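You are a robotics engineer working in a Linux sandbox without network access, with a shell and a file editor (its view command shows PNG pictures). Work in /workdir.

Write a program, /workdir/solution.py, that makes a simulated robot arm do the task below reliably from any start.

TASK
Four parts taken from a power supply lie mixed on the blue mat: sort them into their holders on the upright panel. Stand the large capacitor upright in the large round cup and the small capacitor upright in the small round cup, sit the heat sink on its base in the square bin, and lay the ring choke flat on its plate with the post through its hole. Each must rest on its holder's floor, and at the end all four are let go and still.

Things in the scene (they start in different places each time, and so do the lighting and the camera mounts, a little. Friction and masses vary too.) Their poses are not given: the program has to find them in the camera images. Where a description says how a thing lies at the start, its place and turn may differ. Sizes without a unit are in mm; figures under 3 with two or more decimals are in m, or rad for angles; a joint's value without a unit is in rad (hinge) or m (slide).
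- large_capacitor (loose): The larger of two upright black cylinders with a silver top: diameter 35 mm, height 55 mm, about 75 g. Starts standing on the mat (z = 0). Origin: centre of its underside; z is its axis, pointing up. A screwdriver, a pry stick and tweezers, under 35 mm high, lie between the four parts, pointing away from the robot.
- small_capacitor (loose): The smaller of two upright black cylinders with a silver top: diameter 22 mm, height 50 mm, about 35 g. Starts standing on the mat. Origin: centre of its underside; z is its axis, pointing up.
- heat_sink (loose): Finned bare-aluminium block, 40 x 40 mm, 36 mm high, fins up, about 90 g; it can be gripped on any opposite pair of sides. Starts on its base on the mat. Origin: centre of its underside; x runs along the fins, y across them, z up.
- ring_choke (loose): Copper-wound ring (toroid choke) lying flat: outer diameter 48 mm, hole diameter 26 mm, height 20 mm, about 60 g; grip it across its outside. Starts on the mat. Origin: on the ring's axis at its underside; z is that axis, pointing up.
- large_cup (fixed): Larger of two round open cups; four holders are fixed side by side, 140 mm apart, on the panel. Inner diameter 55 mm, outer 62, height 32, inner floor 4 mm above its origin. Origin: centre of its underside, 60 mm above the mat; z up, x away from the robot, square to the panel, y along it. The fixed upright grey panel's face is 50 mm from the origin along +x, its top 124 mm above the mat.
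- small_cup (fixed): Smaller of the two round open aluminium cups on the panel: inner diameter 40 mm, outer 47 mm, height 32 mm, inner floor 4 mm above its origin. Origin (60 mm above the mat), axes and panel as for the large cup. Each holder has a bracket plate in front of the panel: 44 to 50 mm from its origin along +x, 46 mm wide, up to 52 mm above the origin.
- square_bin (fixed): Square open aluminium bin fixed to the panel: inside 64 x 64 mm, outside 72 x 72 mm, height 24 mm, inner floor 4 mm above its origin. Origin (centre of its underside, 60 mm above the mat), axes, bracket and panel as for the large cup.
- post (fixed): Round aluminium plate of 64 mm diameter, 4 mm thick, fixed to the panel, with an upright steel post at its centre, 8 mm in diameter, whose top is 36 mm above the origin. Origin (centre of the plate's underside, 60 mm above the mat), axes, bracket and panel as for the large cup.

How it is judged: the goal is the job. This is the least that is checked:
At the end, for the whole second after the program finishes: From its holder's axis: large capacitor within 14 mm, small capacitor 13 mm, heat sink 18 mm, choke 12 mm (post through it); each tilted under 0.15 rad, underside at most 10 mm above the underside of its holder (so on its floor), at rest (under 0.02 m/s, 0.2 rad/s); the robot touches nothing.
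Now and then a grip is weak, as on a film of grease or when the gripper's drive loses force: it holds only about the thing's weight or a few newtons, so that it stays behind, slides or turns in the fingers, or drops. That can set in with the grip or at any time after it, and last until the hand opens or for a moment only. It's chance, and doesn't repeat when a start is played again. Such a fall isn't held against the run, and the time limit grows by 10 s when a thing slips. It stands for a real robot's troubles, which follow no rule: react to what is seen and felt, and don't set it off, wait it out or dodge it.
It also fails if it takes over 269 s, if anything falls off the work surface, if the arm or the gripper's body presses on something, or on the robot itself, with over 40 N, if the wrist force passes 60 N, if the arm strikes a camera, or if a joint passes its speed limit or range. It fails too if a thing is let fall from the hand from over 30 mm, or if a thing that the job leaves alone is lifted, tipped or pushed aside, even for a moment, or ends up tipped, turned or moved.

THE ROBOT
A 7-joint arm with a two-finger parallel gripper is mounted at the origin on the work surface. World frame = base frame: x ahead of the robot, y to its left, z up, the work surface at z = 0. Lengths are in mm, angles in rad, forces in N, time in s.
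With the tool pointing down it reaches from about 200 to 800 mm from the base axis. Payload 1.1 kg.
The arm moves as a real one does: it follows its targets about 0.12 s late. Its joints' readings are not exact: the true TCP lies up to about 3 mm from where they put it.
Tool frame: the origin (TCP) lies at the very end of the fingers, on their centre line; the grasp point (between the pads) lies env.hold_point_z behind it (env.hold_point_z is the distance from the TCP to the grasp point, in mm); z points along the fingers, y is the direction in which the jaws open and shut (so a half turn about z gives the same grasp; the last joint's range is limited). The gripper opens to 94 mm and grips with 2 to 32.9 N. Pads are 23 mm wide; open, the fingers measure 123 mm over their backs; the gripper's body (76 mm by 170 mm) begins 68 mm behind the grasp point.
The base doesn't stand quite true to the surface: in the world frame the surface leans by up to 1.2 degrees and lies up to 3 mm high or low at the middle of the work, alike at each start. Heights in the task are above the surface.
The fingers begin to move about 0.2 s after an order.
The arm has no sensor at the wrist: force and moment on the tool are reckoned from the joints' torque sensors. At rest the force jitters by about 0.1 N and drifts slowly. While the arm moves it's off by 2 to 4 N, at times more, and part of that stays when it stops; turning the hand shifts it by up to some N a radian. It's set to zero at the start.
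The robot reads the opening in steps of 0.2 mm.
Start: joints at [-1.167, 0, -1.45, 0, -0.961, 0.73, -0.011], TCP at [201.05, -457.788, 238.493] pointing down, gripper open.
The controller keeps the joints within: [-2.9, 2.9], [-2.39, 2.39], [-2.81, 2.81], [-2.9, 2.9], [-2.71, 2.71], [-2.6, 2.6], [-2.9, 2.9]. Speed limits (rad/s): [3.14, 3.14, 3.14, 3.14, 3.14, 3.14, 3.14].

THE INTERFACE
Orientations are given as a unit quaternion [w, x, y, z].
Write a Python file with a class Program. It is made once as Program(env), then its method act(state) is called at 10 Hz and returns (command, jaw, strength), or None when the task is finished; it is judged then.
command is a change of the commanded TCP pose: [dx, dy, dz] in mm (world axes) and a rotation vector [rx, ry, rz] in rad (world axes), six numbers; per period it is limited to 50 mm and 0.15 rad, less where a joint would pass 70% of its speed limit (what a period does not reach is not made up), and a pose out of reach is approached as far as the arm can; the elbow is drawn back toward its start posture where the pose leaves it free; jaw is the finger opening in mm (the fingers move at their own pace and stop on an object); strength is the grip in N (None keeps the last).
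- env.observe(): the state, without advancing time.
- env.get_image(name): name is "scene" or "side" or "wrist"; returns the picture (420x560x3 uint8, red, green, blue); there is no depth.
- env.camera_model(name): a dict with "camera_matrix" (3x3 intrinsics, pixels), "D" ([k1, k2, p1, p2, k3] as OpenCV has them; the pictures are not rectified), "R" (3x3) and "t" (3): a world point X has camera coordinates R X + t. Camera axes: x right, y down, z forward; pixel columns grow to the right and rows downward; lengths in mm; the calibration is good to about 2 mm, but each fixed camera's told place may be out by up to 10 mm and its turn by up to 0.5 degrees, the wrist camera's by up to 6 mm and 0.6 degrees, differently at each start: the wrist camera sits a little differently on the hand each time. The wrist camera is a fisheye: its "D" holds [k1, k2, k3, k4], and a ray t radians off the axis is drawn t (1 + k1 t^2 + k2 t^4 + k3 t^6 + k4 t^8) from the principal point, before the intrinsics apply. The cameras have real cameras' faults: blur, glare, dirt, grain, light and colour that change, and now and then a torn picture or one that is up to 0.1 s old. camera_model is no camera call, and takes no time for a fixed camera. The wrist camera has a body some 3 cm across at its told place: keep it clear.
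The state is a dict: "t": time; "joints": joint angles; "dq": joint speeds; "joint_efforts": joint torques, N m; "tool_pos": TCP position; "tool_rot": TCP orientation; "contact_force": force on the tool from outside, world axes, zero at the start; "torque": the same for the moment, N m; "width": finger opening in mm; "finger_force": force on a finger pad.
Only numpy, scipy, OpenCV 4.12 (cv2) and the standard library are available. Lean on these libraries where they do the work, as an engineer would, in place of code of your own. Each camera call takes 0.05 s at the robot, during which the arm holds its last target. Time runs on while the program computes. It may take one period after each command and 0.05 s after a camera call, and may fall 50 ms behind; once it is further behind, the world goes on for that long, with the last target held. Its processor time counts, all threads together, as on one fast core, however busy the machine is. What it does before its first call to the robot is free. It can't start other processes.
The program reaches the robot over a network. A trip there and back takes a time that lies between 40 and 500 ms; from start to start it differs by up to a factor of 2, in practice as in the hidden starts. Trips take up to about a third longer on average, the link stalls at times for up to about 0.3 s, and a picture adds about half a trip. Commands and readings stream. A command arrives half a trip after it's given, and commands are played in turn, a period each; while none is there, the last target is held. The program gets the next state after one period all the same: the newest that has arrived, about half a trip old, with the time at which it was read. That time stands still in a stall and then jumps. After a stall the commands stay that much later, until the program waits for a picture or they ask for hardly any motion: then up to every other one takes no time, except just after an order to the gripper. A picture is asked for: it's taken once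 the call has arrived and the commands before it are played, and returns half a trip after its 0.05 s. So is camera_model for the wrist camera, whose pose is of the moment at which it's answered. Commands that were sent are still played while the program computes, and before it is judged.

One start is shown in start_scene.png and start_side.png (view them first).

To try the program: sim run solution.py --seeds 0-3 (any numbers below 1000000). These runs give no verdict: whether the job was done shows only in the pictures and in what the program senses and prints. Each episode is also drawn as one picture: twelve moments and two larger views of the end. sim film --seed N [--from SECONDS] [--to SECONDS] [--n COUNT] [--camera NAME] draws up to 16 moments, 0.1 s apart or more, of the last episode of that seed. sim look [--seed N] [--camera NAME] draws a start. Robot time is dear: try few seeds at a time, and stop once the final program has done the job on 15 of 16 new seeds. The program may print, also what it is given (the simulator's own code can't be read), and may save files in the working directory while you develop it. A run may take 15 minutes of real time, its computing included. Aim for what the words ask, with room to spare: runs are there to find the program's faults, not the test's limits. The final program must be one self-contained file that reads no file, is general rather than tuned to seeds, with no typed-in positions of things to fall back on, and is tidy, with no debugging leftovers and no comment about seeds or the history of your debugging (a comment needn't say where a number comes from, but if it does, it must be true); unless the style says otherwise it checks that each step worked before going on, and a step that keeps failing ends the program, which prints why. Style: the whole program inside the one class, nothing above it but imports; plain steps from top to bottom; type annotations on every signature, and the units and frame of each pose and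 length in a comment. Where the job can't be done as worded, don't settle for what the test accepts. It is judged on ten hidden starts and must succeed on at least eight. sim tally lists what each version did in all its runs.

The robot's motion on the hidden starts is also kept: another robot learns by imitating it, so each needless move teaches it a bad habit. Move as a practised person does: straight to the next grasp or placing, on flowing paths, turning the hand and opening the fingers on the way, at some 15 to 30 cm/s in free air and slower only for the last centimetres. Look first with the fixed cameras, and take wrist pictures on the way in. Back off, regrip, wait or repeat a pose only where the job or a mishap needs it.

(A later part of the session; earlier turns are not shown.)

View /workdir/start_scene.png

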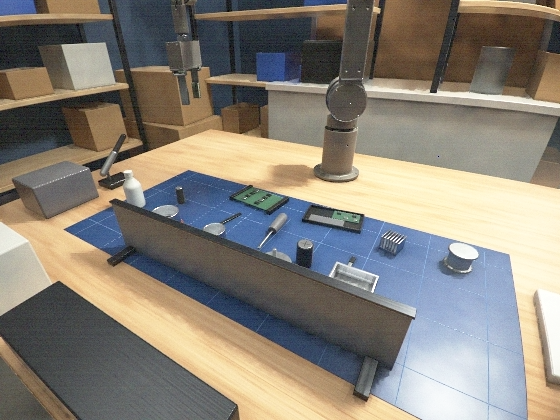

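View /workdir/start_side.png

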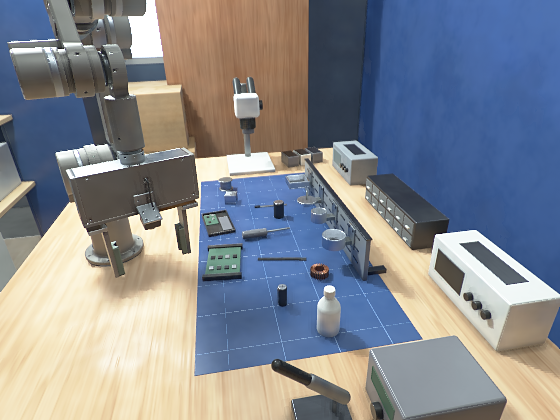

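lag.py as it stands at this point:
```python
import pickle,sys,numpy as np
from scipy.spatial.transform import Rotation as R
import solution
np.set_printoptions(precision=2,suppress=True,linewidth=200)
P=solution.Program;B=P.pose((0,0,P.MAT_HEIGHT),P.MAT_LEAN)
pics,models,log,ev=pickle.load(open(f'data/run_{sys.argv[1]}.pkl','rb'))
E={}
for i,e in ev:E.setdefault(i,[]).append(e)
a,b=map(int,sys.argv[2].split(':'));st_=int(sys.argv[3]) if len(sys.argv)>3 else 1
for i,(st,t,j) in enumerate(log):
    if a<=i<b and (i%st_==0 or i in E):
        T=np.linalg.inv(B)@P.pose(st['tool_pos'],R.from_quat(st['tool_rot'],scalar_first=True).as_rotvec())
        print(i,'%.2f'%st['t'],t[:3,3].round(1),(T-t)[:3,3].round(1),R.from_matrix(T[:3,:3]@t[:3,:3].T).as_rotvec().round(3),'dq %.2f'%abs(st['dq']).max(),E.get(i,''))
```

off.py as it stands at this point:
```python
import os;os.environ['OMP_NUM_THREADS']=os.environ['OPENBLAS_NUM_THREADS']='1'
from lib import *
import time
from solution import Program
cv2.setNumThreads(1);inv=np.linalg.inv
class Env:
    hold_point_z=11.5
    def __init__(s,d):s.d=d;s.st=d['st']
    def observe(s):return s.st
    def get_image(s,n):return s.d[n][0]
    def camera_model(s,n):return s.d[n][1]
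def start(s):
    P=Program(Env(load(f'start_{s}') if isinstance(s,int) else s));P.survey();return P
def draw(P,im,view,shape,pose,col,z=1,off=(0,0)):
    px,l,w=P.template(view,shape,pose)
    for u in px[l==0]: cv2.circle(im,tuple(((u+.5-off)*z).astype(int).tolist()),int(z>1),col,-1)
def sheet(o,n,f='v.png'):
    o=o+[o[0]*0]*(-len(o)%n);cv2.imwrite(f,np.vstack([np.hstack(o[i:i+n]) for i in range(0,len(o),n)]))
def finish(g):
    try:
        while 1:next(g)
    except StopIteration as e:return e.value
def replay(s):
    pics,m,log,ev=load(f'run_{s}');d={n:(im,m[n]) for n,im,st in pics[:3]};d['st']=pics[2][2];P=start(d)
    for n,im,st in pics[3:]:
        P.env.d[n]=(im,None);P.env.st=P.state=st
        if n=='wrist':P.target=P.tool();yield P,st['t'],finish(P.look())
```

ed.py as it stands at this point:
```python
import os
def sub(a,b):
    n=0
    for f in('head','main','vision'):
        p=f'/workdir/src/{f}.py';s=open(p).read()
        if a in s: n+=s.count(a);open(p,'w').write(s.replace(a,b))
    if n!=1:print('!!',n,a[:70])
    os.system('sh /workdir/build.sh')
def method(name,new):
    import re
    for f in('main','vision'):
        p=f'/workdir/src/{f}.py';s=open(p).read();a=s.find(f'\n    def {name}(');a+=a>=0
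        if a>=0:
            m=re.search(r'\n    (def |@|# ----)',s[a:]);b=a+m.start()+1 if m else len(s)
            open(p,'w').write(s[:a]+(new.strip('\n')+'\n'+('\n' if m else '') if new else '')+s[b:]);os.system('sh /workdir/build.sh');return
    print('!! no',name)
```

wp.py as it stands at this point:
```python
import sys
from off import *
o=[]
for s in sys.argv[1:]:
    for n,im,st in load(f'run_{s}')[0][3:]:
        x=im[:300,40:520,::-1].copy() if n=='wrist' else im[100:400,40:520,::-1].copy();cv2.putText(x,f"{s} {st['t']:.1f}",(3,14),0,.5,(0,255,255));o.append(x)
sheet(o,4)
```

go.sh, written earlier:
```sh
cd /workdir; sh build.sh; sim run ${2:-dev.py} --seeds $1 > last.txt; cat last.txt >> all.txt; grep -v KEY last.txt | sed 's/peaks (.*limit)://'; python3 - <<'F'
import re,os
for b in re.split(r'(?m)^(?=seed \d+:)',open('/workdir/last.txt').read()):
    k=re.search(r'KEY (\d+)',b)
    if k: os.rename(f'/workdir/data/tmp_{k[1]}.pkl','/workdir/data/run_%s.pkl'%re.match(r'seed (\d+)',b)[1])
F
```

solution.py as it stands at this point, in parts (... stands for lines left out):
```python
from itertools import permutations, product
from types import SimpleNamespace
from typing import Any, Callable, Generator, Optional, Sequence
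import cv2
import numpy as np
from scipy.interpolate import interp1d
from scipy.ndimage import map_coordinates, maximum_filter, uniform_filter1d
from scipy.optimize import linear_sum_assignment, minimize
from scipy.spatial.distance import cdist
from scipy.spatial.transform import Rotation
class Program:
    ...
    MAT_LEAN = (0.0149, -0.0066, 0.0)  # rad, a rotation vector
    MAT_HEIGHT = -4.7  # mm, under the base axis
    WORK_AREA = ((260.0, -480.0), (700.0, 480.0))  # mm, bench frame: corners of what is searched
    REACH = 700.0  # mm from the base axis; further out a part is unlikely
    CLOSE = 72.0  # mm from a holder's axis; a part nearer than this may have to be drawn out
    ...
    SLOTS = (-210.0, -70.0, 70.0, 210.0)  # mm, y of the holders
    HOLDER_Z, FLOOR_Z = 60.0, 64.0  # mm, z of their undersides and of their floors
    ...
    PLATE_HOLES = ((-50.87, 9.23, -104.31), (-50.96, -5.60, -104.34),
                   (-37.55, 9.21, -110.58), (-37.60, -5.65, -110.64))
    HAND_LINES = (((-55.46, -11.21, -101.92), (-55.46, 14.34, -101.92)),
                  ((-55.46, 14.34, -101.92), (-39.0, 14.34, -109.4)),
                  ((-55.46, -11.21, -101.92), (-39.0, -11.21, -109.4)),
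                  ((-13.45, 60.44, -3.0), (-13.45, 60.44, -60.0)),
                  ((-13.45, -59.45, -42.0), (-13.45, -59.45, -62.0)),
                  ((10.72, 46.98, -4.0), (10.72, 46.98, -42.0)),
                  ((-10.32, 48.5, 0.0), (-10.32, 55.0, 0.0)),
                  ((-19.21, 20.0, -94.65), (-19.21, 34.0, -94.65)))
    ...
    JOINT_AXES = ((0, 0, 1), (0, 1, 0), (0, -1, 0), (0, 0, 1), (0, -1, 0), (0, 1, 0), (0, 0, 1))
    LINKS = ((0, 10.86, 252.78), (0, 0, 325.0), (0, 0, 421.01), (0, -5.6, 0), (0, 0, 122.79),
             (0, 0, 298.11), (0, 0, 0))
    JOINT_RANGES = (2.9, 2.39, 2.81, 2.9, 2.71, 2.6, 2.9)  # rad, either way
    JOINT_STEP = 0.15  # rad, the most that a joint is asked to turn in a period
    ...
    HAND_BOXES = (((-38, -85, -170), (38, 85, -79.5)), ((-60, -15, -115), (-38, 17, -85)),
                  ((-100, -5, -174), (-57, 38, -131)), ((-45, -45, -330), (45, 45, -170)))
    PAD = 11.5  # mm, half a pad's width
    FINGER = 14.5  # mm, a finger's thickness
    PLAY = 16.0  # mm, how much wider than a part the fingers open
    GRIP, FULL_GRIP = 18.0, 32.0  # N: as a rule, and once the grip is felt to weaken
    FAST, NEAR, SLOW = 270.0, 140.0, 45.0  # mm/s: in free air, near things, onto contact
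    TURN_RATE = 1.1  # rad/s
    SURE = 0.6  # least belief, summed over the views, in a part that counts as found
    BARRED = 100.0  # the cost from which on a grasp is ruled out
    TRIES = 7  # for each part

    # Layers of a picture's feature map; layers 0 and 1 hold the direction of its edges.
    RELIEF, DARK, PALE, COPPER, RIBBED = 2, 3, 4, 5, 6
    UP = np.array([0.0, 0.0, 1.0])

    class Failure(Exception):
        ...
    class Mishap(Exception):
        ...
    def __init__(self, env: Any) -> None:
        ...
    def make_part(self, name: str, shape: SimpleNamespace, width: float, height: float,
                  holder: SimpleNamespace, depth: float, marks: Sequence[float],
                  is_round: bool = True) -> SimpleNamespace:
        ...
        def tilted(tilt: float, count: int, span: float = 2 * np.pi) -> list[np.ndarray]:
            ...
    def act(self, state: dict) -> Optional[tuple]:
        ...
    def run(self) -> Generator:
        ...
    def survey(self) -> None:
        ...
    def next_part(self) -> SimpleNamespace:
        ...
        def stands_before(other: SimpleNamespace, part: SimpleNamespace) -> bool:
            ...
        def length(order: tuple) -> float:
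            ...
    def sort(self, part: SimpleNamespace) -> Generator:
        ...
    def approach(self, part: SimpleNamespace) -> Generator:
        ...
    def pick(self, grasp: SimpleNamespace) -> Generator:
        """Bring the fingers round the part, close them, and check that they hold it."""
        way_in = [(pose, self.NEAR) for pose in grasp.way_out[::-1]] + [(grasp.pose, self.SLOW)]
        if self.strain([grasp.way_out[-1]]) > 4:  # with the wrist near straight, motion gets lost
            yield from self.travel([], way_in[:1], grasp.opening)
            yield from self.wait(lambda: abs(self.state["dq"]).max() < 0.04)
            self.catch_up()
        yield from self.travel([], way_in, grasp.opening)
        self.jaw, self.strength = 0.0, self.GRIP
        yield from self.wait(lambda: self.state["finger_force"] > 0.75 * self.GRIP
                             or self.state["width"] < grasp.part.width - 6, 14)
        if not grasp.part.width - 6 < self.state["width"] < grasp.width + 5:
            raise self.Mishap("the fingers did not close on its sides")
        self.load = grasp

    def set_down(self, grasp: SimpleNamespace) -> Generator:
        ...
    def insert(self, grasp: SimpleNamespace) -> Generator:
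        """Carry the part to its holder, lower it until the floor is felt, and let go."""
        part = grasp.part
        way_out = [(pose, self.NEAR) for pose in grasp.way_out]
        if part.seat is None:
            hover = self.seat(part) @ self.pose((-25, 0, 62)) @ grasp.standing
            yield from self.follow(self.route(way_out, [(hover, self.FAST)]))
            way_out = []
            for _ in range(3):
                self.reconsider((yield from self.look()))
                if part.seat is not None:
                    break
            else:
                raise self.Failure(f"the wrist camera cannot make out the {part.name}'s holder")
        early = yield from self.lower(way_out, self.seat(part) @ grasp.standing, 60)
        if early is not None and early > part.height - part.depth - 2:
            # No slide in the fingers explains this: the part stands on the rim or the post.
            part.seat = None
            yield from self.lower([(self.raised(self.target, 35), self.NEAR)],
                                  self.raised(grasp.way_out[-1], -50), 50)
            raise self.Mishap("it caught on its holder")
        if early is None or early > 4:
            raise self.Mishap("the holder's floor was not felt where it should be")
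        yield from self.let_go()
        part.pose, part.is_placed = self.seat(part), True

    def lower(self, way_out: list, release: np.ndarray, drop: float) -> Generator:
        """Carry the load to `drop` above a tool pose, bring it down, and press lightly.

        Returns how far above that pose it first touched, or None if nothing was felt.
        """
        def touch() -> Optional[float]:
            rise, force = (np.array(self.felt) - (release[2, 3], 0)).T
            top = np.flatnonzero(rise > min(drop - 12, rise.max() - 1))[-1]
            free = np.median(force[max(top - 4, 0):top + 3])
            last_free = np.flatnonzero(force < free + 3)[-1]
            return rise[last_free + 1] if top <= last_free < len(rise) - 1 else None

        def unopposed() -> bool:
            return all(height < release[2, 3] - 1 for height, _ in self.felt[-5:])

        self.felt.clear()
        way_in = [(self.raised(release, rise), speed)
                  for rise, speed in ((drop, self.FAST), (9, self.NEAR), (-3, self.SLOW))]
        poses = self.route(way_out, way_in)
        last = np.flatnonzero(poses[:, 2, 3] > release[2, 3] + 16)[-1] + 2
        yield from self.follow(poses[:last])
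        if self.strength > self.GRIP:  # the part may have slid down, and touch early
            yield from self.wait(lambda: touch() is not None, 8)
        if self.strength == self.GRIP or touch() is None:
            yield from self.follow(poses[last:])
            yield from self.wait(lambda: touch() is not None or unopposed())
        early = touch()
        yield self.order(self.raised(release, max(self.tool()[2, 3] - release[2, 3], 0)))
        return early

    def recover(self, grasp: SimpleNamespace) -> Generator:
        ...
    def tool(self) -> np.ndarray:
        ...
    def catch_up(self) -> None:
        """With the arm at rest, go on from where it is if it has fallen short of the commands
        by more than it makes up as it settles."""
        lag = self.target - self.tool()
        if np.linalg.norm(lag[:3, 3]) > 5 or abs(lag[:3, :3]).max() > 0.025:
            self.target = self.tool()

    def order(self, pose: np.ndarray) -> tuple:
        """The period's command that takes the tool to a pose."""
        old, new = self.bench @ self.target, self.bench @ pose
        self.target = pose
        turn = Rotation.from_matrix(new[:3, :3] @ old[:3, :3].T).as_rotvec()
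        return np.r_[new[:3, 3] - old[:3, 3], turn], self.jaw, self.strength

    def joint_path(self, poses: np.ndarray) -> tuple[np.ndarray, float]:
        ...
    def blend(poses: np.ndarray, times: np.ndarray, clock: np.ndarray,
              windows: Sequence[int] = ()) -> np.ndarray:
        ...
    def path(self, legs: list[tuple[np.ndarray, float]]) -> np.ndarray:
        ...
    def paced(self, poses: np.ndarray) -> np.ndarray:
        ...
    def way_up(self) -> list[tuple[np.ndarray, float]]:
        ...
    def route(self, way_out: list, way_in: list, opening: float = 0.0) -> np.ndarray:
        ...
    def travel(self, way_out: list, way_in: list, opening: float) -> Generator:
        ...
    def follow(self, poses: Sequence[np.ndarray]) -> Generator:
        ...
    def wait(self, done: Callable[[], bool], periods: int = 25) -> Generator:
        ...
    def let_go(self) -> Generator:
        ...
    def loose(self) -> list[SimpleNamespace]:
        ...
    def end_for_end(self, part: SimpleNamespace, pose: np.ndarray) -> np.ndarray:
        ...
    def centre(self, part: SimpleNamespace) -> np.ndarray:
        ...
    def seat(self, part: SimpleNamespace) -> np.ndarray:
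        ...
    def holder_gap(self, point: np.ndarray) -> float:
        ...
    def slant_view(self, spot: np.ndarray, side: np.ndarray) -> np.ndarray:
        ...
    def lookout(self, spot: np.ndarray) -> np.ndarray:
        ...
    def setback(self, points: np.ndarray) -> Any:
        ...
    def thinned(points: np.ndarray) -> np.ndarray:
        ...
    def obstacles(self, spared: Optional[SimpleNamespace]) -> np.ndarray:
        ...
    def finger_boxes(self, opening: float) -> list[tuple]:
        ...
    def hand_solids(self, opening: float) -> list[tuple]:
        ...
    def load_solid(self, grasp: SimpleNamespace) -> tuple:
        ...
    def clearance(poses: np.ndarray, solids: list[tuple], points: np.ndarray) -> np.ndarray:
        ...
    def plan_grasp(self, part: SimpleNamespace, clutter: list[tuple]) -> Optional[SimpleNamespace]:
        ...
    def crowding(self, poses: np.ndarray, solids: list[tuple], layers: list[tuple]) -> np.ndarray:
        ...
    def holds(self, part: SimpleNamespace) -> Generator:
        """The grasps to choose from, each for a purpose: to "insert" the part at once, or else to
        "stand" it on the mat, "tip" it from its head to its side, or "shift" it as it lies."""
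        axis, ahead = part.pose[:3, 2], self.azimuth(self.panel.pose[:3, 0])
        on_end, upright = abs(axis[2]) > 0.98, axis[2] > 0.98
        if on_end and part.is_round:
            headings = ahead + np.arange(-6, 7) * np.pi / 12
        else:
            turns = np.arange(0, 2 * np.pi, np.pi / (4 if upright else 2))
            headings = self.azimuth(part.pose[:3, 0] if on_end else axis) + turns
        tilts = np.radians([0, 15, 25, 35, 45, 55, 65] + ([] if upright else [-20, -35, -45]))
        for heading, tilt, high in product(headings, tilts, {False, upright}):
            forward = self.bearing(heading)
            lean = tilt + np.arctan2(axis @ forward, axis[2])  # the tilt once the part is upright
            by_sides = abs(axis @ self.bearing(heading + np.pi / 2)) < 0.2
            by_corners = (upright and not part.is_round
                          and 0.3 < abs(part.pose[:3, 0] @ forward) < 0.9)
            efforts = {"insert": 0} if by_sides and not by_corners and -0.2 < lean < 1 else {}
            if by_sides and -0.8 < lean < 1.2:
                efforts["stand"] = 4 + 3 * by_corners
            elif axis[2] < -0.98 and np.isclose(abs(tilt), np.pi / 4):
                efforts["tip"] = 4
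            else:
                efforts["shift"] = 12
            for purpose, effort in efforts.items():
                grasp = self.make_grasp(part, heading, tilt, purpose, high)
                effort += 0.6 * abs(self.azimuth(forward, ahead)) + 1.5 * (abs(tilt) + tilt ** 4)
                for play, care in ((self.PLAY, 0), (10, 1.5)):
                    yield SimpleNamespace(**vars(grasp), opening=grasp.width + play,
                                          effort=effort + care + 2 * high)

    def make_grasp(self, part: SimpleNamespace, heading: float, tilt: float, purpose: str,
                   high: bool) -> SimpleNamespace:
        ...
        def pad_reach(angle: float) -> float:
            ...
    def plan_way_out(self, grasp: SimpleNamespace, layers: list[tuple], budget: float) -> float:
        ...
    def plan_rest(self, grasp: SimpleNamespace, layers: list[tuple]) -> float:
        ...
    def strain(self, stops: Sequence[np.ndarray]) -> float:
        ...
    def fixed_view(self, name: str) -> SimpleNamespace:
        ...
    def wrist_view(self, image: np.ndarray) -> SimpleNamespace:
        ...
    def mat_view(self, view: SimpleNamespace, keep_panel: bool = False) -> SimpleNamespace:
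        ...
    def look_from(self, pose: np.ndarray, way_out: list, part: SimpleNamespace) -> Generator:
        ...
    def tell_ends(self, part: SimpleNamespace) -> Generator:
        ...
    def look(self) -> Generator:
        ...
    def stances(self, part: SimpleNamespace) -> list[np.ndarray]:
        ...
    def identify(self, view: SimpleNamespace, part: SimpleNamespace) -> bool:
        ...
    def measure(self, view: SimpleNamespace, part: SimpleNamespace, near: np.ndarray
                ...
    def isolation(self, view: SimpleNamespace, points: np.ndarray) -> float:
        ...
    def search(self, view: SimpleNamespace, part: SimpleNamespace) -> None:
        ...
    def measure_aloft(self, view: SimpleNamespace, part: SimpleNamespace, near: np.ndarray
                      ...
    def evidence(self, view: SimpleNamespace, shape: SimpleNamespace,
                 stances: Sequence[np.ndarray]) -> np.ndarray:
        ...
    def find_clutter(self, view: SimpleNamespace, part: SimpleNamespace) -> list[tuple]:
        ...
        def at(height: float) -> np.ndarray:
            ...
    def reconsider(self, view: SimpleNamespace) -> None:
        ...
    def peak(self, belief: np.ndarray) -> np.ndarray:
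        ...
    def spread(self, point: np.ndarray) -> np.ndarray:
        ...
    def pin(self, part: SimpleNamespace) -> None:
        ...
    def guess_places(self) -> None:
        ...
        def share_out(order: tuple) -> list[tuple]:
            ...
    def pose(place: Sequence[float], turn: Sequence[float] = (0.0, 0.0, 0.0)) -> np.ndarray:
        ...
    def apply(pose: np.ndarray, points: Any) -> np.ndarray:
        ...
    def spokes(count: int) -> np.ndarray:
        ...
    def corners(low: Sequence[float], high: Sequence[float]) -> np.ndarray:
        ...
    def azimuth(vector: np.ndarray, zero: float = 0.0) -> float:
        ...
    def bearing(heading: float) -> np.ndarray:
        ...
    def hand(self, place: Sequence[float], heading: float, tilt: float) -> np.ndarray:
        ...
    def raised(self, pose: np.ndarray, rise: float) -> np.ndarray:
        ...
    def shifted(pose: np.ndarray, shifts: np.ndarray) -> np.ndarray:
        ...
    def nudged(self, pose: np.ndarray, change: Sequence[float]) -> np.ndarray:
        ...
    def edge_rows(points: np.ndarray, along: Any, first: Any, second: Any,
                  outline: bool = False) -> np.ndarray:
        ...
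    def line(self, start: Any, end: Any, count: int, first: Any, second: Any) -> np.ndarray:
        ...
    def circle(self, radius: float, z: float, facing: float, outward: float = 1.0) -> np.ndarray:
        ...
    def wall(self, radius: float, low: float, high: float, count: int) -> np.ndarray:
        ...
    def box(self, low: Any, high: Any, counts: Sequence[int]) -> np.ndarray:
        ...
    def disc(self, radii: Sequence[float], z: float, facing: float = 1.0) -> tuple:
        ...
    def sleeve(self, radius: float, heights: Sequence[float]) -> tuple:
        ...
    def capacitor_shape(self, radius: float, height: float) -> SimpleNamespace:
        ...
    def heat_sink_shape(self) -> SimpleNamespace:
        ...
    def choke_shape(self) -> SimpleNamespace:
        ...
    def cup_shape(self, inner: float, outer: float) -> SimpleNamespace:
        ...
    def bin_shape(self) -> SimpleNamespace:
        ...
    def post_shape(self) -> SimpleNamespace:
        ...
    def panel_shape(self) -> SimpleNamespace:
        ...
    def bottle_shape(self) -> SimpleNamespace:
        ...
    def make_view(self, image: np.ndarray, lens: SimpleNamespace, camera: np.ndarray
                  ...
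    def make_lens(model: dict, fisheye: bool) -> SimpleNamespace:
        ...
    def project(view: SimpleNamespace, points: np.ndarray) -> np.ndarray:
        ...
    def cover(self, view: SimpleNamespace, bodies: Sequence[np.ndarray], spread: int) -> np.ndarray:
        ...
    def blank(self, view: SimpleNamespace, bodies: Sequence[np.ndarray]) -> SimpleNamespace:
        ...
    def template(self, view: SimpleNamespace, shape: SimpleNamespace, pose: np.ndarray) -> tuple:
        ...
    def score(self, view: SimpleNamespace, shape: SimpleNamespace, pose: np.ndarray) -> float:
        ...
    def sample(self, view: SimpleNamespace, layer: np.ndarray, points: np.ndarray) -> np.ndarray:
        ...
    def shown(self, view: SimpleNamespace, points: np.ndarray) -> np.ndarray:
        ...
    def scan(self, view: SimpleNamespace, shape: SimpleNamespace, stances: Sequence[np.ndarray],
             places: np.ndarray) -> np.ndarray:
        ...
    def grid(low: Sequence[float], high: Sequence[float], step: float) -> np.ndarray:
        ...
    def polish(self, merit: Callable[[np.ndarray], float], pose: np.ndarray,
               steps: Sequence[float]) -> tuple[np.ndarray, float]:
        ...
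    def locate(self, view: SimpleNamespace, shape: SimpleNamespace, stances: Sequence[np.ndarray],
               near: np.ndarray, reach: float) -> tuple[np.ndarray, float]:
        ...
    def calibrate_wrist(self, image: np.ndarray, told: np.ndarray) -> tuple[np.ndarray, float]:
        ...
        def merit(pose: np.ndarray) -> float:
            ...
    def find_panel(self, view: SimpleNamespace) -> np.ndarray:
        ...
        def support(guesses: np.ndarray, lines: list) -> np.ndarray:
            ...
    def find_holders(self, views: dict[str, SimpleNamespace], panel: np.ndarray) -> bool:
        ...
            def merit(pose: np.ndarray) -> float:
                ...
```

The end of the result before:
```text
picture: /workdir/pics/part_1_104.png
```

```bash
cd /workdir && python3 lag.py 104 308:356 1; python3 - <<'E'
from off import *
np.set_printoptions(precision=2,suppress=True,linewidth=200)
pics,m,log,ev=load('run_104e')
for i in range(326,356): st=log[i][0];print(i,st['joints'],st['contact_force'].round(1),st['tool_pos'].round(1))
E
```

View /workdir/pics/part_1_104.png

```text
308 42.92 [533.5 308.1  10.9] [ 0.4 -0.2  0.7] [ 0. -0.  0.] dq 0.00 ['gripped']
309 43.02 [533.5 308.1  15.5] [ 0.4 -0.2 -3.9] [ 0. -0.  0.] dq 0.00 
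310 43.12 [533.5 308.1  24.9] [  0.4  -0.2 -13.3] [ 0. -0.  0.] dq 0.00 
311 43.23 [533.5 308.   38. ] [  0.4  -0.2 -26.5] [ 0. -0.  0.] dq 0.00 
312 43.32 [534.4 306.7  50.8] [ -0.5   1.1 -39.3] [-0.01  0.01  0.01] dq 0.00 
313 43.42 [537.3 302.6  60.7] [ -3.4   5.3 -49.2] [-0.03  0.04  0.04] dq 0.00 
314 43.52 [542.3 295.6  67.9] [ -8.4  12.3 -56.4] [-0.07  0.08  0.08] dq 0.00 
315 43.62 [548.4 287.1  73.5] [-14.5  20.8 -62. ] [-0.12  0.14  0.14] dq 0.00 
316 43.70 [554.5 278.4  79. ] [-20.7  29.3 -67.5] [-0.18  0.21  0.2 ] dq 0.05 
317 43.78 [560.6 269.8  84.5] [-28.7  36.3 -70.3] [-0.24  0.28  0.26] dq 0.10 
318 43.92 [566.8 261.1  90. ] [-36.4  43.8 -60.2] [-0.3   0.36  0.32] dq 0.22 
319 44.02 [572.9 252.5  95.5] [-40.   54.6 -47.4] [-0.35  0.41  0.38] dq 0.32 
320 44.10 [579.  243.8 101. ] [-41.4  64.  -41.1] [-0.39  0.45  0.43] dq 0.42 
321 44.22 [585.2 235.2 106.6] [-41.8  66.6 -36.1] [-0.41  0.47  0.46] dq 0.55 
322 44.31 [591.3 226.5 112.1] [-42.8  67.6 -35.9] [-0.43  0.5   0.48] dq 0.62 
323 44.42 [597.4 217.9 117.6] [-42.7  66.2 -34.9] [-0.44  0.51  0.48] dq 0.66 
324 44.52 [603.6 209.2 123.1] [-43.6  65.1 -34.5] [-0.45  0.52  0.49] dq 0.68 
325 44.61 [609.7 200.6 128.6] [-44.2  65.6 -34.9] [-0.46  0.53  0.5 ] dq 0.70 
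326 44.73 [615.7 192.  134. ] [-42.9  64.  -33.7] [-0.45  0.51  0.49] dq 0.72 
327 44.83 [621.4 184.1 139.1] [-42.3  63.2 -33.2] [-0.44  0.51  0.48] dq 0.76 
328 44.90 [626.5 176.9 143.6] [-42.7  63.8 -33.5] [-0.44  0.51  0.48] dq 0.79 
329 45.02 [631.2 170.3 147.9] [-40.6  60.8 -31.3] [-0.4   0.47  0.44] dq 0.86 
330 45.12 [635.7 163.9 151.9] [-39.5  59.2 -30.2] [-0.37  0.44  0.41] dq 0.93 
331 45.21 [640.1 157.8 155.8] [-38.5  57.7 -29.4] [-0.36  0.42  0.39] dq 1.02 
332 45.31 [643.9 152.4 157.8] [-36.   54.  -25.8] [-0.33  0.38  0.36] dq 1.13 
333 45.42 [646.9 148.1 157.2] [-31.9  47.8 -18.9] [-0.28  0.33  0.31] dq 1.23 
334 45.52 [649.1 145.  153. ] [-28.4  42.4  -9.7] [-0.24  0.29  0.27] dq 1.27 
335 45.62 [650.1 143.7 143.9] [-24.1  36.1   4. ] [-0.2   0.24  0.22] dq 1.33 
336 45.73 [650.1 143.6 131. ] [-19.1  28.9  21.3] [-0.16  0.19  0.17] dq 1.40 
337 45.82 [650.1 143.6 119.5] [-14.6  22.   36.6] [-0.12  0.14  0.13] dq 1.47 
338 45.92 [650.1 143.6 111.2] [-9.4 14.  48.9] [-0.08  0.1   0.08] dq 1.47 
339 46.02 [650.1 143.6 106.2] [-5.6  8.3 56. ] [-0.05  0.06  0.05] dq 1.40 
340 46.12 [650.1 143.6 103.4] [-2.2  3.6 59. ] [-0.03  0.03  0.02] dq 1.26 
341 46.18 [650.1 143.6 102.1] [-0.2  1.6 60.5] [-0.01  0.01  0.01] dq 1.12 
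342 46.31 [650.1 143.6 101.9] [ 2.5  0.7 55.3] [ 0.   -0.01 -0.  ] dq 0.90 
343 46.42 [650.1 143.6 101.9] [ 3.   1.3 41.9] [ 0.01 -0.02 -0.  ] dq 0.77 
344 46.50 [650.1 143.6 101.9] [ 3.   2.1 33.1] [ 0.01 -0.02 -0.  ] dq 0.65 
345 46.62 [650.1 143.6 133.5] [7.3 1.9 0. ] [ 0.   -0.03 -0.  ] dq 0.44 
346 46.71 [650.1 143.6 134.3] [ 9.   0.8 -1.5] [ 0.   -0.04 -0.01] dq 0.30 ['lower']
347 46.81 [650.1 143.6 138.9] [10.4 -0.  -6.5] [ 0.   -0.04 -0.01] dq 0.17 
348 46.92 [650.1 143.6 148. ] [ 11.3  -0.2 -15.7] [ 0.   -0.04 -0.01] dq 0.06 
349 47.01 [649.2 144.9 156.8] [ 12.4  -1.4 -24.4] [ 0.01 -0.05 -0.02] dq 0.02 
350 47.10 [646.9 148.1 160.8] [ 14.7  -4.5 -28.4] [ 0.03 -0.07 -0.04] dq 0.01 
351 47.19 [643.8 152.5 161.1] [ 17.4  -8.9 -28.9] [ 0.04 -0.1  -0.06] dq 0.81 
352 47.31 [640.  157.8 159. ] [ 12.2 -14.7 -27.5] [ 0.09 -0.11 -0.09] dq 0.88 
353 47.42 [635.7 163.9 155.1] [ 14.  -22.  -20.1] [ 0.12 -0.14 -0.13] dq 0.35 
354 47.51 [631.2 170.2 150.9] [ 18.1 -28.8 -12.2] [ 0.16 -0.19 -0.18] dq 0.43 
355 47.58 [626.5 176.9 146.5] [ 22.5 -35.8  -2.9] [ 0.2  -0.24 -0.22] dq 0.62 
326 [ 0.6   0.39 -1.35 -0.32 -0.76  0.64 -0.35] [-0.9  1.2 -2.1] [572.1 254.5 103.2]
327 [ 0.58  0.33 -1.42 -0.32 -0.75  0.57 -0.27] [-1.4  1.1 -1.2] [578.3 245.6 108.7]
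328 [ 0.56  0.28 -1.48 -0.32 -0.74  0.51 -0.21] [-2.   1.7 -0.8] [583.  239.  112.9]
329 [ 0.54  0.2  -1.57 -0.32 -0.72  0.42 -0.11] [-1.4  3.   0.8] [589.8 229.3 119.2]
330 [ 0.52  0.14 -1.64 -0.32 -0.7   0.35 -0.02] [-1.6  2.5 -1.9] [595.4 221.3 124.3]
331 [ 0.5   0.1  -1.7  -0.34 -0.69  0.3   0.06] [-1.   1.9 -1.1] [600.7 213.6 128.9]
332 [ 0.49  0.05 -1.76 -0.37 -0.67  0.23  0.17] [-1.   1.5 -0.9] [607.  204.4 134.4]
333 [ 0.48 -0.   -1.83 -0.42 -0.64  0.16  0.3 ] [-1.8  2.8  0.8] [614.1 193.8 140.6]
334 [ 0.47 -0.04 -1.88 -0.48 -0.62  0.12  0.43] [-0.9  2.2  1.3] [619.7 185.2 145.4]
335 [ 0.47 -0.06 -1.93 -0.54 -0.6   0.08  0.56] [-1.1  3.9  0.8] [625.  177.5 150. ]
336 [ 0.47 -0.09 -1.97 -0.62 -0.58  0.04  0.69] [-1.2  2.3  0.4] [630.  170.2 154.2]
337 [ 0.47 -0.1  -2.01 -0.7  -0.57  0.02  0.82] [-0.5  1.1 -0.2] [634.5 163.2 158. ]
338 [ 0.47 -0.11 -2.04 -0.81 -0.55  0.01  0.98] [-0.5  1.7  0.5] [639.6 155.1 162. ]
339 [ 0.47 -0.12 -2.07 -0.9  -0.53  0.    1.11] [0.1 1.5 0.9] [643.5 149.4 164. ]
340 [ 0.47 -0.12 -2.1  -0.99 -0.52 -0.    1.25] [-0.2  2.7  0.8] [646.9 144.7 164.2]
341 [ 0.47 -0.12 -2.11 -1.05 -0.5  -0.    1.33] [-1.5  1.4  1.1] [648.8 142.7 164.4]
342 [ 0.47 -0.11 -2.14 -1.15 -0.48 -0.    1.45] [-0.5  1.2  1.7] [651.6 141.8 158.9]
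343 [ 0.47 -0.08 -2.15 -1.24 -0.47 -0.    1.55] [0.2 1.5 0.7] [652.2 142.7 145.6]
344 [ 0.47 -0.07 -2.16 -1.29 -0.46 -0.    1.6 ] [0.1 1.1 0.1] [652.2 143.6 136.7]
345 [ 0.47 -0.05 -2.17 -1.36 -0.45  0.    1.67] [-8.2 -3.  25.6] [656.5 143.5 135.3]
346 [ 0.47 -0.04 -2.17 -1.38 -0.45  0.01  1.7 ] [-8.8 -4.5 29.5] [658.2 142.3 134.6]
347 [ 0.47 -0.04 -2.17 -1.41 -0.45  0.01  1.72] [-9.3 -3.8 31.2] [659.6 141.5 134.1]
348 [ 0.47 -0.04 -2.17 -1.42 -0.45  0.01  1.74] [-8.8 -3.7 33. ] [660.5 141.5 134.1]
349 [ 0.47 -0.04 -2.17 -1.42 -0.45  0.01  1.74] [-9.  -3.6 32.8] [660.7 141.5 134.2]
350 [ 0.47 -0.04 -2.17 -1.42 -0.45  0.01  1.74] [-8.9 -3.5 33. ] [660.7 141.5 134.2]
351 [ 0.47 -0.04 -2.17 -1.41 -0.45  0.01  1.72] [-9.3 -1.9 36. ] [660.2 141.6 134. ]
352 [ 0.47 -0.06 -2.16 -1.29 -0.46 -0.    1.6 ] [-1.8  1.1 -0.4] [651.3 141.2 133.1]
353 [ 0.47 -0.08 -2.16 -1.24 -0.47 -0.    1.55] [-0.9  1.5 -0.2] [648.8 139.8 136.6]
354 [ 0.47 -0.09 -2.16 -1.21 -0.48 -0.01  1.51] [0.4 1.3 0.3] [648.4 139.3 140.4]
355 [ 0.47 -0.09 -2.15 -1.18 -0.48 -0.01  1.47] [-0.7  1.  -0.6] [648.  138.8 145.3]
```

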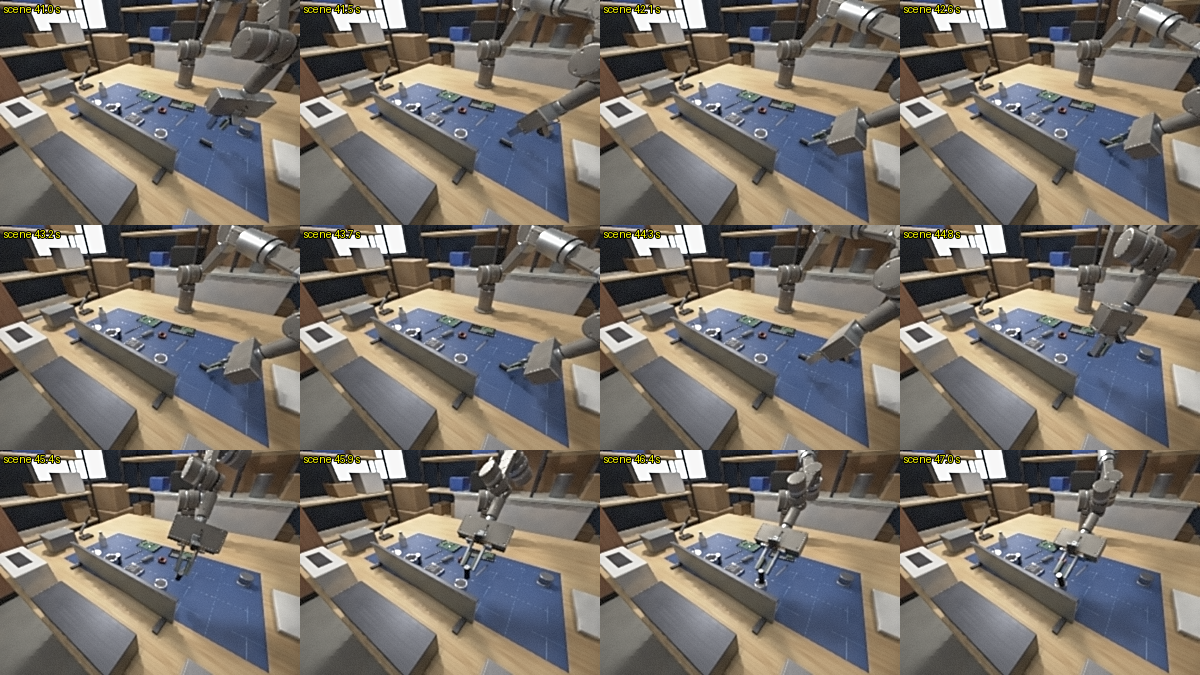

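```bash
cd /workdir && python3 - <<'E'
from ed import *
sub('''        if self.strain([grasp.way_out[-1]]) > 4:  # with the wrist near straight, motion gets lost
            yield from self.travel([], way_in[:1], grasp.opening)
            yield from self.wait(lambda: abs(self.state["dq"]).max() < 0.04)
            self.catch_up()
''','''        if self.strain([grasp.way_out[-1]]) > self.AWKWARD:
            yield from self.travel([], way_in[:1], grasp.opening)
            yield from self.settle()
''')
sub('''    BARRED = 100.0''','''    AWKWARD = 4.0  # the strain from which on the arm, its wrist near straight, loses motion
    BARRED = 100.0''')
sub('''    def order(self''','''    def settle(self) -> Generator:
        """Let the arm arrive and come to rest."""
        yield from self.wait(lambda: abs(self.state["dq"]).max() < 0.04
                             and np.linalg.norm((self.target - self.tool())[:3, 3]) < 15)
        self.catch_up()

    def order(self''')
sub('''        poses = self.route(way_out, way_in)
        last =''','''        if self.strain([way_in[0][0], release]) > self.AWKWARD:
            yield from self.follow(self.route(way_out, way_in[:1]))
            yield from self.settle()
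            way_out = []
        poses = self.route(way_out, way_in)
        last =''')
sub('''        if part.seat is None:
            hover = self.seat(part) @ self.pose((-25, 0, 62)) @ grasp.standing
            yield from self.follow(self.route(way_out, [(hover, self.FAST)]))
            way_out = []
            for _ in range(3):
                self.reconsider((yield from self.look()))
                if part.seat is not None:
                    break
            else:
                raise self.Failure(f"the wrist camera cannot make out the {part.name}'s holder")
''','''        short = (25 + 65 * np.sin(grasp.tilt)) / np.cos(grasp.tilt)  # to see past the hand
        for offset in ((-short, 0, 62), (-short - 30, 20, 72), (-short - 30, -30, 72)):
            if part.seat is None:
                hover = self.seat(part) @ self.pose(offset) @ grasp.standing
                yield from self.follow(self.route(way_out, [(hover, self.FAST)]))
                self.reconsider((yield from self.look()))
                way_out = []
''')
sub('''{"insert": 0} if by_sides and not by_corners and -0.2 < lean < 1 else {}''','''{"insert": 0} if upright and not by_corners and tilt < 1 else {}''')
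E
cat mc.py | head -50; sh go.sh 104 inj.py | cut -c1-140 | grep -v 'score 0.[0-6]\|aloft\|survey'; python3 wp.py 104
```

```text
from off import *
import sys
rng=np.random.default_rng(int(sys.argv[1]));P=start(4);st0=load('survey_4')[0][10][1];p=P.parts[int(sys.argv[1])%4];out=[]
for q in P.parts:q.pose=P.pose((300,450,0))
slots=[q.slot for q in P.parts]
for n in range(30):
    for q,i in zip(P.parts,rng.permutation(4)):q.slot=slots[i]
    while 1:
        P.panel.pose=P.pose((rng.uniform(535,655),rng.uniform(-110,110),0),(0,0,rng.uniform(-.1,.1)));sb=rng.uniform(0,65);y=rng.uniform(-260,260)
        p.pose=P.panel.pose@P.pose((-sb,y,0),(0,0,rng.uniform(0,1.57)))
        if p.pose[0,3]<580:break
    a=P.panel.pose[:3,0];P.state=dict(st0);P.target=P.hand((*(P.centre(p)-155*a)[:2],105),P.azimuth(a),.5)
    P.state['joints']=np.array([0,0,-1.6,0,-.85,.6,0]);J,ag=P.joint_path(P.blend(np.array([P.hand((500,0,190),0,0),P.target]),np.arange(2),np.linspace(0,1,15)));P.state['joints']=J[-1]
    t=time.time();g=P.plan_grasp(p,[]);dy=min((y-q.slot[1,3] for q in P.parts),key=abs);h=min(P.parts,key=lambda q:abs(y-q.slot[1,3])).name[0]
    out.append((g.purpose[0]+'%d'%np.degrees(g.tilt) if g else 'NONE(x%d sb%d dy%d %s)'%(p.pose[0,3],sb,dy,h),time.time()-t,ag))
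print(p.name,' '.join(o[0] for o in out),'t %.1f max %.1f hover ag %.2f'%(np.mean([o[1] for o in out]),max(o[1] for o in out),min(o[2] for o in out)))
seed 104: ran (76.59 s, 3.85 s of it while the program computed)
   {'wrist_N': 11.89, 'joint_speed': 0.48}
  printed:
    6.1 measure heat sink [ 412.58 -298.82    0.  ] axis [0. 0. 1.] score 1.73
    6.1 pick head 0.49 tilt 0.00 open 56 out [ 0.  0. 50.] 
    13.2 lower 1.0
    16.7 measure small capacitor [483.73 268.2    0.  ] axis [0. 0. 1.] score 1.24
    16.7 pick head -0.08 tilt 0.00 open 38 out [ 0.  0. 50.] 
    19.6 DROP
    The small capacitor: it slipped out of the fingers; looking for it.
    20.5 recover [597.66 180.73 138.8 ] 5.952000000000001
    22.5 measure small capacitor [623.48 213.19  11.  ] axis [-0.97  0.26  0.  ] score 0.81
    22.5 recovered False [596. 224.   0.] 1.8143716096878053
    26.1 measure small capacitor [634.21 225.46  11.  ] axis [-1.   -0.02  0.  ] score 0.95
    27.8 measure small capacitor [620.77 226.22  11.  ] axis [-0.98 -0.21  0.  ] score 1.34
    29.8 pick head 0.21 tilt 0.44 open 38 out [ 0.  0. 50.] ('shift', array([524.68, 285.88,   8.36]))
    35.4 lower 1.5
    39.4 measure small capacitor [525.55 254.89  11.  ] axis [0.08 1.   0.  ] score 1.40
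    39.4 pick head 1.49 tilt -0.61 open 38 out [ 0.  0. 50.] ('stand', array([527.73, 280.7 ,  18.4 ]))
    46.1 lower 0.8
    50.7 measure small capacitor [529.32 283.02   0.  ] axis [0. 0. 1.] score 1.38
    50.7 pick head -0.08 tilt 0.00 open 38 out [ 0.  0. 50.] 
    55.5 lower 1.1
    58.9 measure ring choke [418.45  28.03   0.  ] axis [0. 0. 1.] score 1.34
    58.9 pick head -0.34 tilt 0.00 open 64 out [ 0.  0. 50.] 
    66.0 lower 0.2
    69.0 measure large capacitor [ 557.68 -168.53    0.  ] axis [0. 0. 1.] score 1.43
    69.0 pick head -0.07 tilt 0.00 open 51 out [ 0.  0. 50.] 
    73.3 lower 1.1
    All four parts are in their holders.
seed 104 drawn, picture: /workdir/pics/film_62_104.png
1 run
```

```bash
cd /workdir && md5sum solution.py; cat ends.py; sim run solution.py --seeds 200-203 | tee -a final.txt
```

```text
06227cb28e9e099e6e1645ff4e35d3c2  solution.py
import sys,glob,os,cv2,numpy as np
from off import sheet,load
o=[]
for s in sys.argv[1:]:
    f=max(glob.glob(f'pics/film_*_{s}.png'),key=os.path.getmtime);im=cv2.imread(f);end=im[675:,600:]
    a=cv2.resize([p[1] for p in load(f'run_{s}')[0] if p[0]=='side'][0][...,::-1],(600,450))
    a,b=[cv2.resize(x[155:385,205:435],None,fx=2,fy=2,interpolation=2) for x in(a,end)]
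    a,b=[np.clip(x*(125/x.mean()),0,255).astype('u1') for x in(a,b)]
    cv2.putText(a,s,(3,20),0,.7,(0,0,255),2);o.append(np.hstack([a,b]))
sheet(o,2)
seed 200: ran (57.75 s, 2.59 s of it while the program computed)
  peaks (forces smoothed over 0.04 s; joint_speed as a share of its limit): {'wrist_N': 8.49, 'joint_speed': 0.47}
  printed:
    Stopped: gave up on the ring choke: it was not found; it was not found; it was not found; it was not found; it was not found; it was not found; it was not found.
seed 201: ran (52.9 s, 2.52 s of it while the program computed)
  peaks (forces smoothed over 0.04 s; joint_speed as a share of its limit): {'wrist_N': 9.85, 'joint_speed': 0.47}
  printed:
    The ring choke: it slipped out of the fingers; looking for it.
    All four parts are in their holders.
seed 202: ran (43.33 s, 2.42 s of it while the program computed)
  peaks (forces smoothed over 0.04 s; joint_speed as a share of its limit): {'wrist_N': 8.58, 'joint_speed': 0.26}
  printed:
    All four parts are in their holders.
seed 203: ran (53.31 s, 2.86 s of it while the program computed)
  peaks (forces smoothed over 0.04 s; joint_speed as a share of its limit): {'wrist_N': 9.83, 'joint_speed': 0.46}
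  printed:
    The ring choke: it slipped out of the fingers; looking for it.
    All four parts are in their holders.
seed 200 drawn, picture: /workdir/pics/film_66_200.png
seed 201 drawn, picture: /workdir/pics/film_66_201.png
seed 202 drawn, picture: /workdir/pics/film_66_202.png
seed 203 drawn, picture: /workdir/pics/film_66_203.png
4 run
```

View /workdir/pics/film_66_200.png

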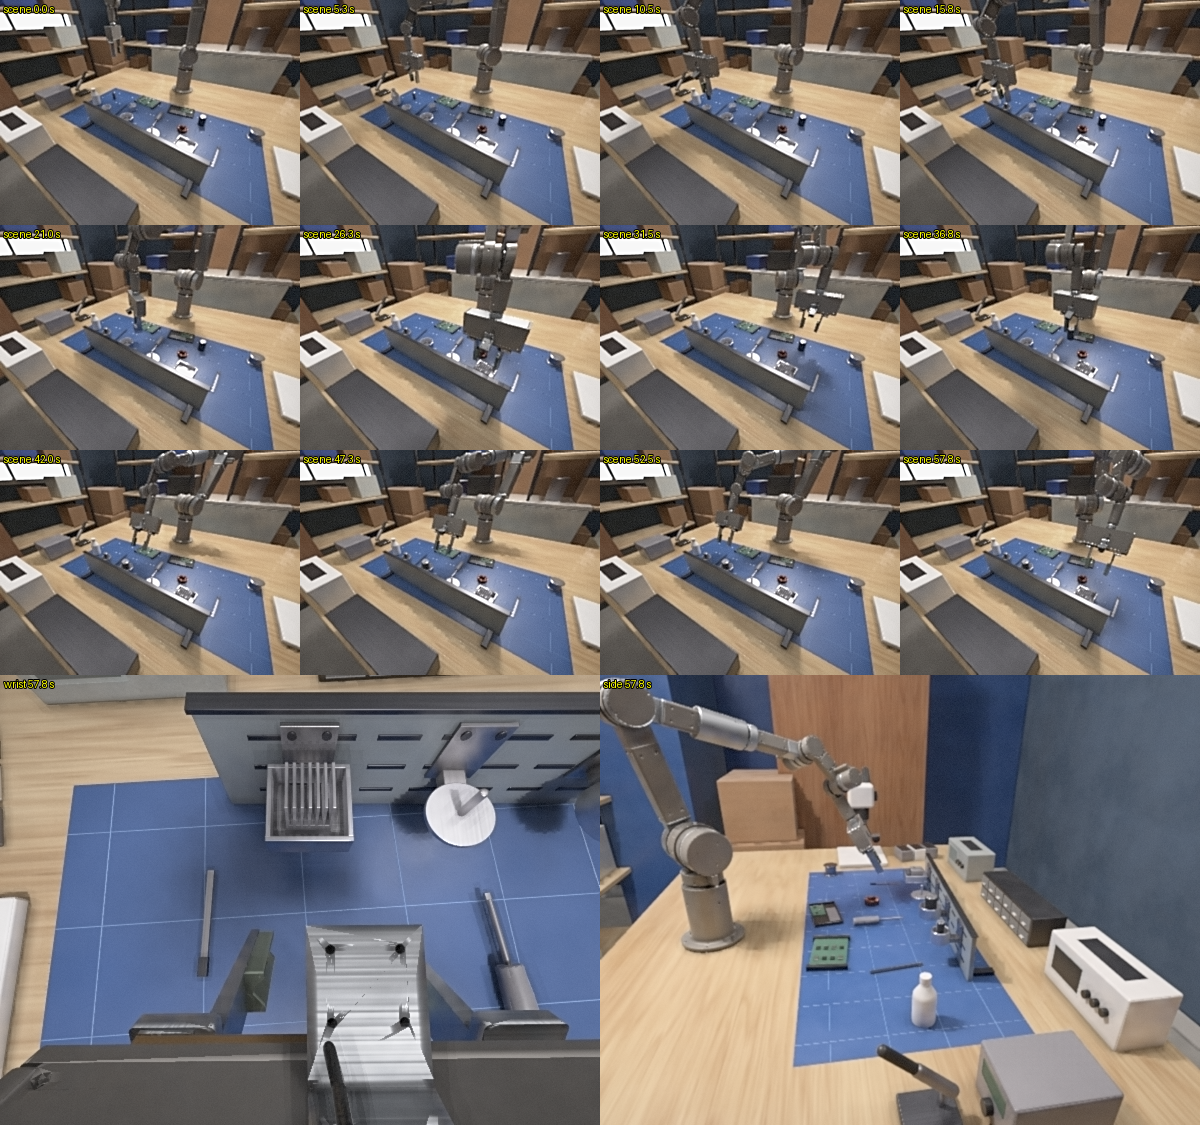

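```bash
cd /workdir && sh go.sh 200 | cut -c1-170; python3 wp.py 200
```

```text
seed 200: ran (48.18 s, 2.02 s of it while the program computed)
   {'wrist_N': 8.91, 'joint_speed': 0.36}
  printed:
    2.7 survey [593.47   5.05] [('r', [452, 160], 1.9), ('l', [360, 228], 2.3), ('s', [384, -356], 2.4), ('h', [432, -160], 1.8)]
    5.7 measure small capacitor [ 386.18 -354.88    0.  ] axis [0. 0. 1.] score 1.27
    5.7 measure large capacitor [ 389.14 -361.04    0.  ] axis [0. 0. 1.] score 0.34
    5.7 pick head -0.07 tilt 0.00 open 38 out [ 0.  0. 50.] 
    13.9 lower 0.9
    17.0 measure heat sink [ 428.2  -160.09    0.  ] axis [0. 0. 1.] score 1.18
    17.0 pick head 5.48 tilt 0.00 open 56 out [ 0.  0. 50.] 
    24.5 lower 0.7
    27.6 measure ring choke [450.85 160.65   0.  ] axis [0. 0. 1.] score 0.84
    29.2 measure ring choke [452.37 159.13   0.  ] axis [0. 0. 1.] score 1.02
    29.2 pick head -0.06 tilt 0.00 open 64 out [ 0.  0. 50.] 
    34.0 lower 0.8
    37.6 measure large capacitor [356.57 227.74   0.  ] axis [0. 0. 1.] score 0.51
    39.3 measure large capacitor [356.93 227.13   0.  ] axis [0. 0. 1.] score 1.30
    39.3 pick head -0.06 tilt 0.00 open 51 out [ 0.  0. 50.] 
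    44.8 lower 0.6
    All four parts are in their holders.
seed 200 drawn, picture: /workdir/pics/film_67_200.png
1 run
```

View /workdir/v.png

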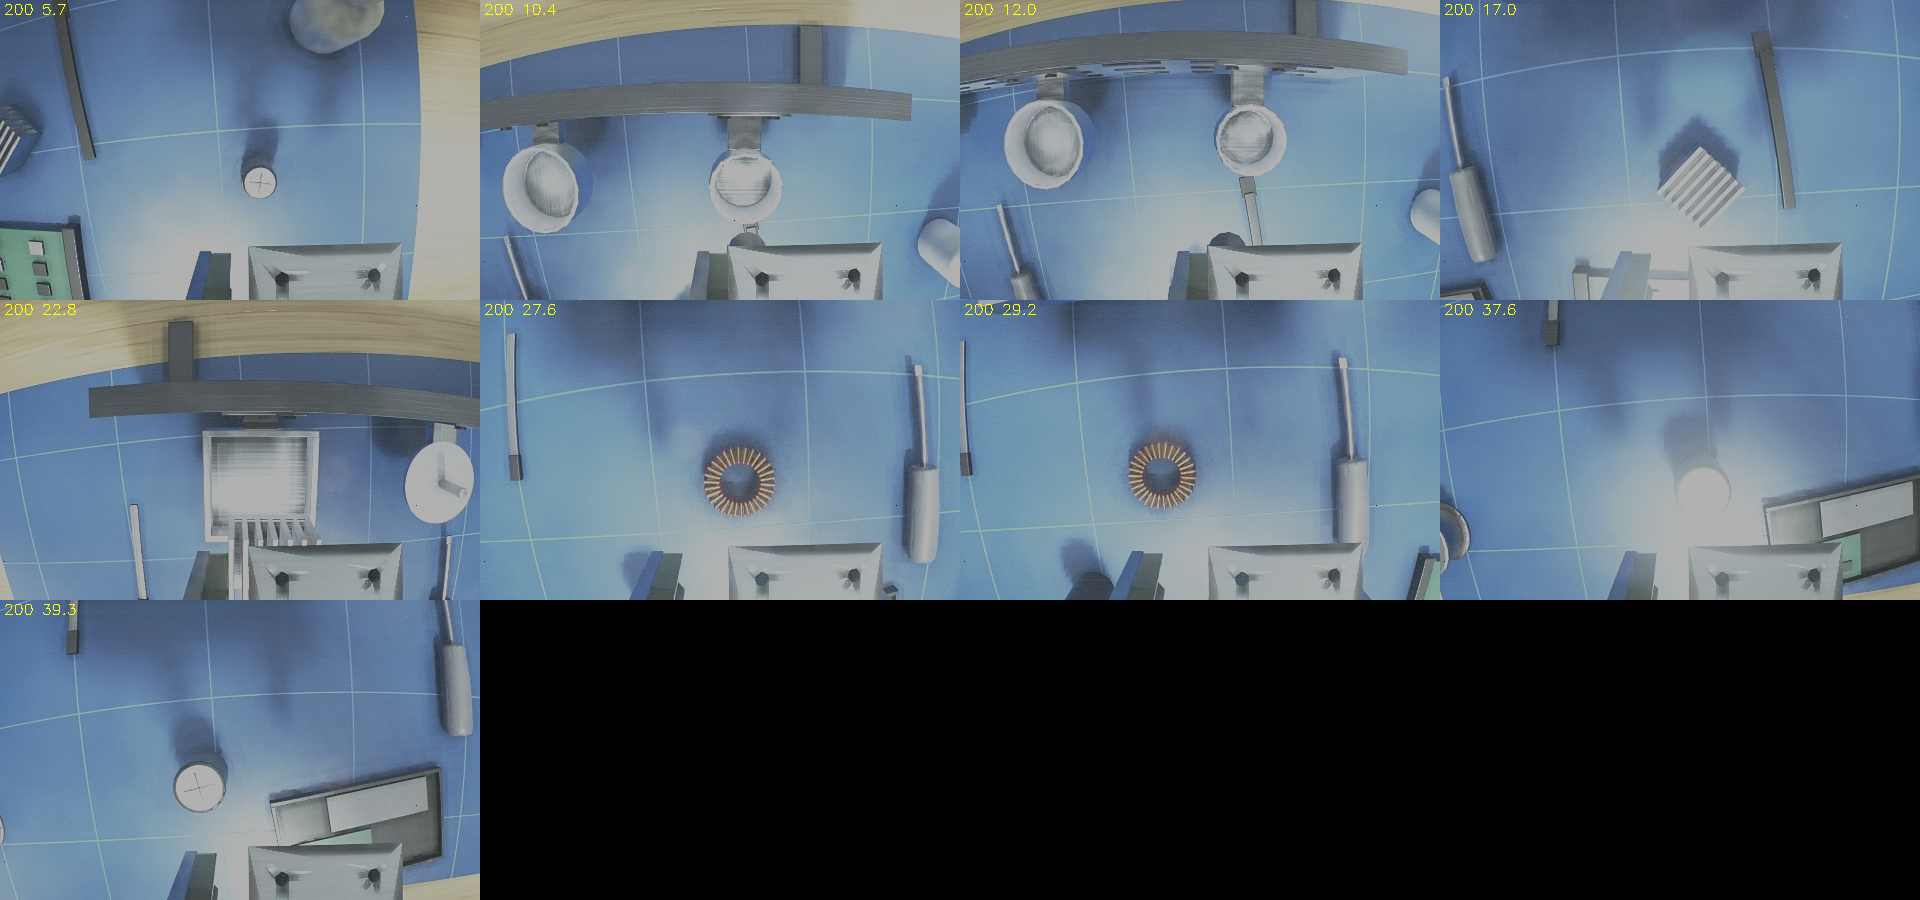

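```bash
cd /workdir && cat > t21.py <<'E'
from off import *
from multiprocessing import Pool
def job(s):
    out=[];fp=0
    for P,t,v in replay(s):
        p=P.parts[0];c=P.centre(p)
        if np.linalg.norm((P.tool()[:3,3]-c)[:2])<(170 if P.holder_gap(c)<72 else 70) and 60<P.state['width']<68:
            pose,g=P.measure(v,p,c)
            lg=np.log(cv2.blur(v.image,(3,3)).astype('f4')/v.image.mean()+.1);pts=P.apply(pose,p.shape.skin[0][2])
            col=[np.median(P.sample(v,lg[...,k],pts)) for k in range(3)];m=np.median(lg[150:400,250:500].reshape(-1,3),0)
            out.append('%.2f (rg %.2f rb %.2f | mat br %.2f gr %.2f)'%(g,col[0]-col[1],col[0]-col[2],m[2]-m[0],m[1]-m[0]))
        elif P.tool()[2,3]<125:
            q=P.tool()[:3,3]*(1,1,0)+(28,0,10)
            if np.linalg.norm(q-c)>90: fp=max(fp,P.measure(v,p,q)[1])
    return s,out[:2],'false %.2f'%fp
for r in Pool(4).map(job,[200,'104e','5d',7,9,21,1,100,101,102,103,105,13,3,11,16,18,19,4,6]):print(*r)
E
python3 t21.py; cat t5.py | head -30
```

```text
200 ['0.85 (rg 0.09 rb 0.13 | mat br 0.27 gr 0.18)', '1.02 (rg 0.06 rb 0.14 | mat br 0.29 gr 0.17)'] false 0.39
104e [] false 0.37
5d ['1.87 (rg 0.31 rb 0.34 | mat br 0.48 gr 0.19)'] false 1.71
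7 ['1.14 (rg 0.12 rb 0.14 | mat br 0.69 gr 0.30)'] false 0.42
9 ['1.59 (rg 0.22 rb 0.30 | mat br 0.53 gr 0.19)'] false 0.46
21 ['1.96 (rg 0.30 rb 0.46 | mat br 0.50 gr 0.17)'] false 0.46
1 ['2.09 (rg 0.27 rb 0.30 | mat br 0.64 gr 0.27)'] false 0.39
100 ['1.16 (rg 0.10 rb 0.07 | mat br 0.48 gr 0.19)'] false 0.40
101 ['1.48 (rg 0.17 rb 0.30 | mat br 0.43 gr 0.21)'] false 0.44
102 ['1.56 (rg 0.18 rb 0.22 | mat br 0.44 gr 0.15)'] false 0.37
103 ['1.66 (rg 0.24 rb 0.31 | mat br 0.56 gr 0.19)'] false 0.45
105 ['1.90 (rg 0.26 rb 0.29 | mat br 0.41 gr 0.21)'] false 0.41
13 ['1.73 (rg 0.27 rb 0.33 | mat br 0.61 gr 0.22)'] false 0.45
3 ['1.70 (rg 0.24 rb 0.27 | mat br 0.60 gr 0.22)'] false 0.45
11 ['1.47 (rg 0.16 rb 0.19 | mat br 0.49 gr 0.20)'] false 0.49
16 ['1.70 (rg 0.25 rb 0.32 | mat br 0.59 gr 0.22)'] false 0.29
18 ['1.56 (rg 0.20 rb 0.29 | mat br 0.39 gr 0.15)'] false 0.39
19 ['1.99 (rg 0.19 rb 0.14 | mat br 0.55 gr 0.23)'] false 0.40
4 ['1.43 (rg 0.16 rb 0.28 | mat br 0.53 gr 0.25)'] false 0.54
6 ['1.20 (rg 0.10 rb 0.14 | mat br 0.41 gr 0.17)'] false 0.30
from off import *
for s in range(24):
    t=time.time();P=start(s);print(s,round(time.time()-t,1),end=' ')
    for p in P.parts:
        far=np.linalg.norm(P.area-p.pose[:3,3],axis=2)>45
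        print(p.name[0],p.pose[:2,3].astype(int),'%.2f/%.2f'%(p.belief.max(),p.belief[far].max()),end=' | ')
    print()
```

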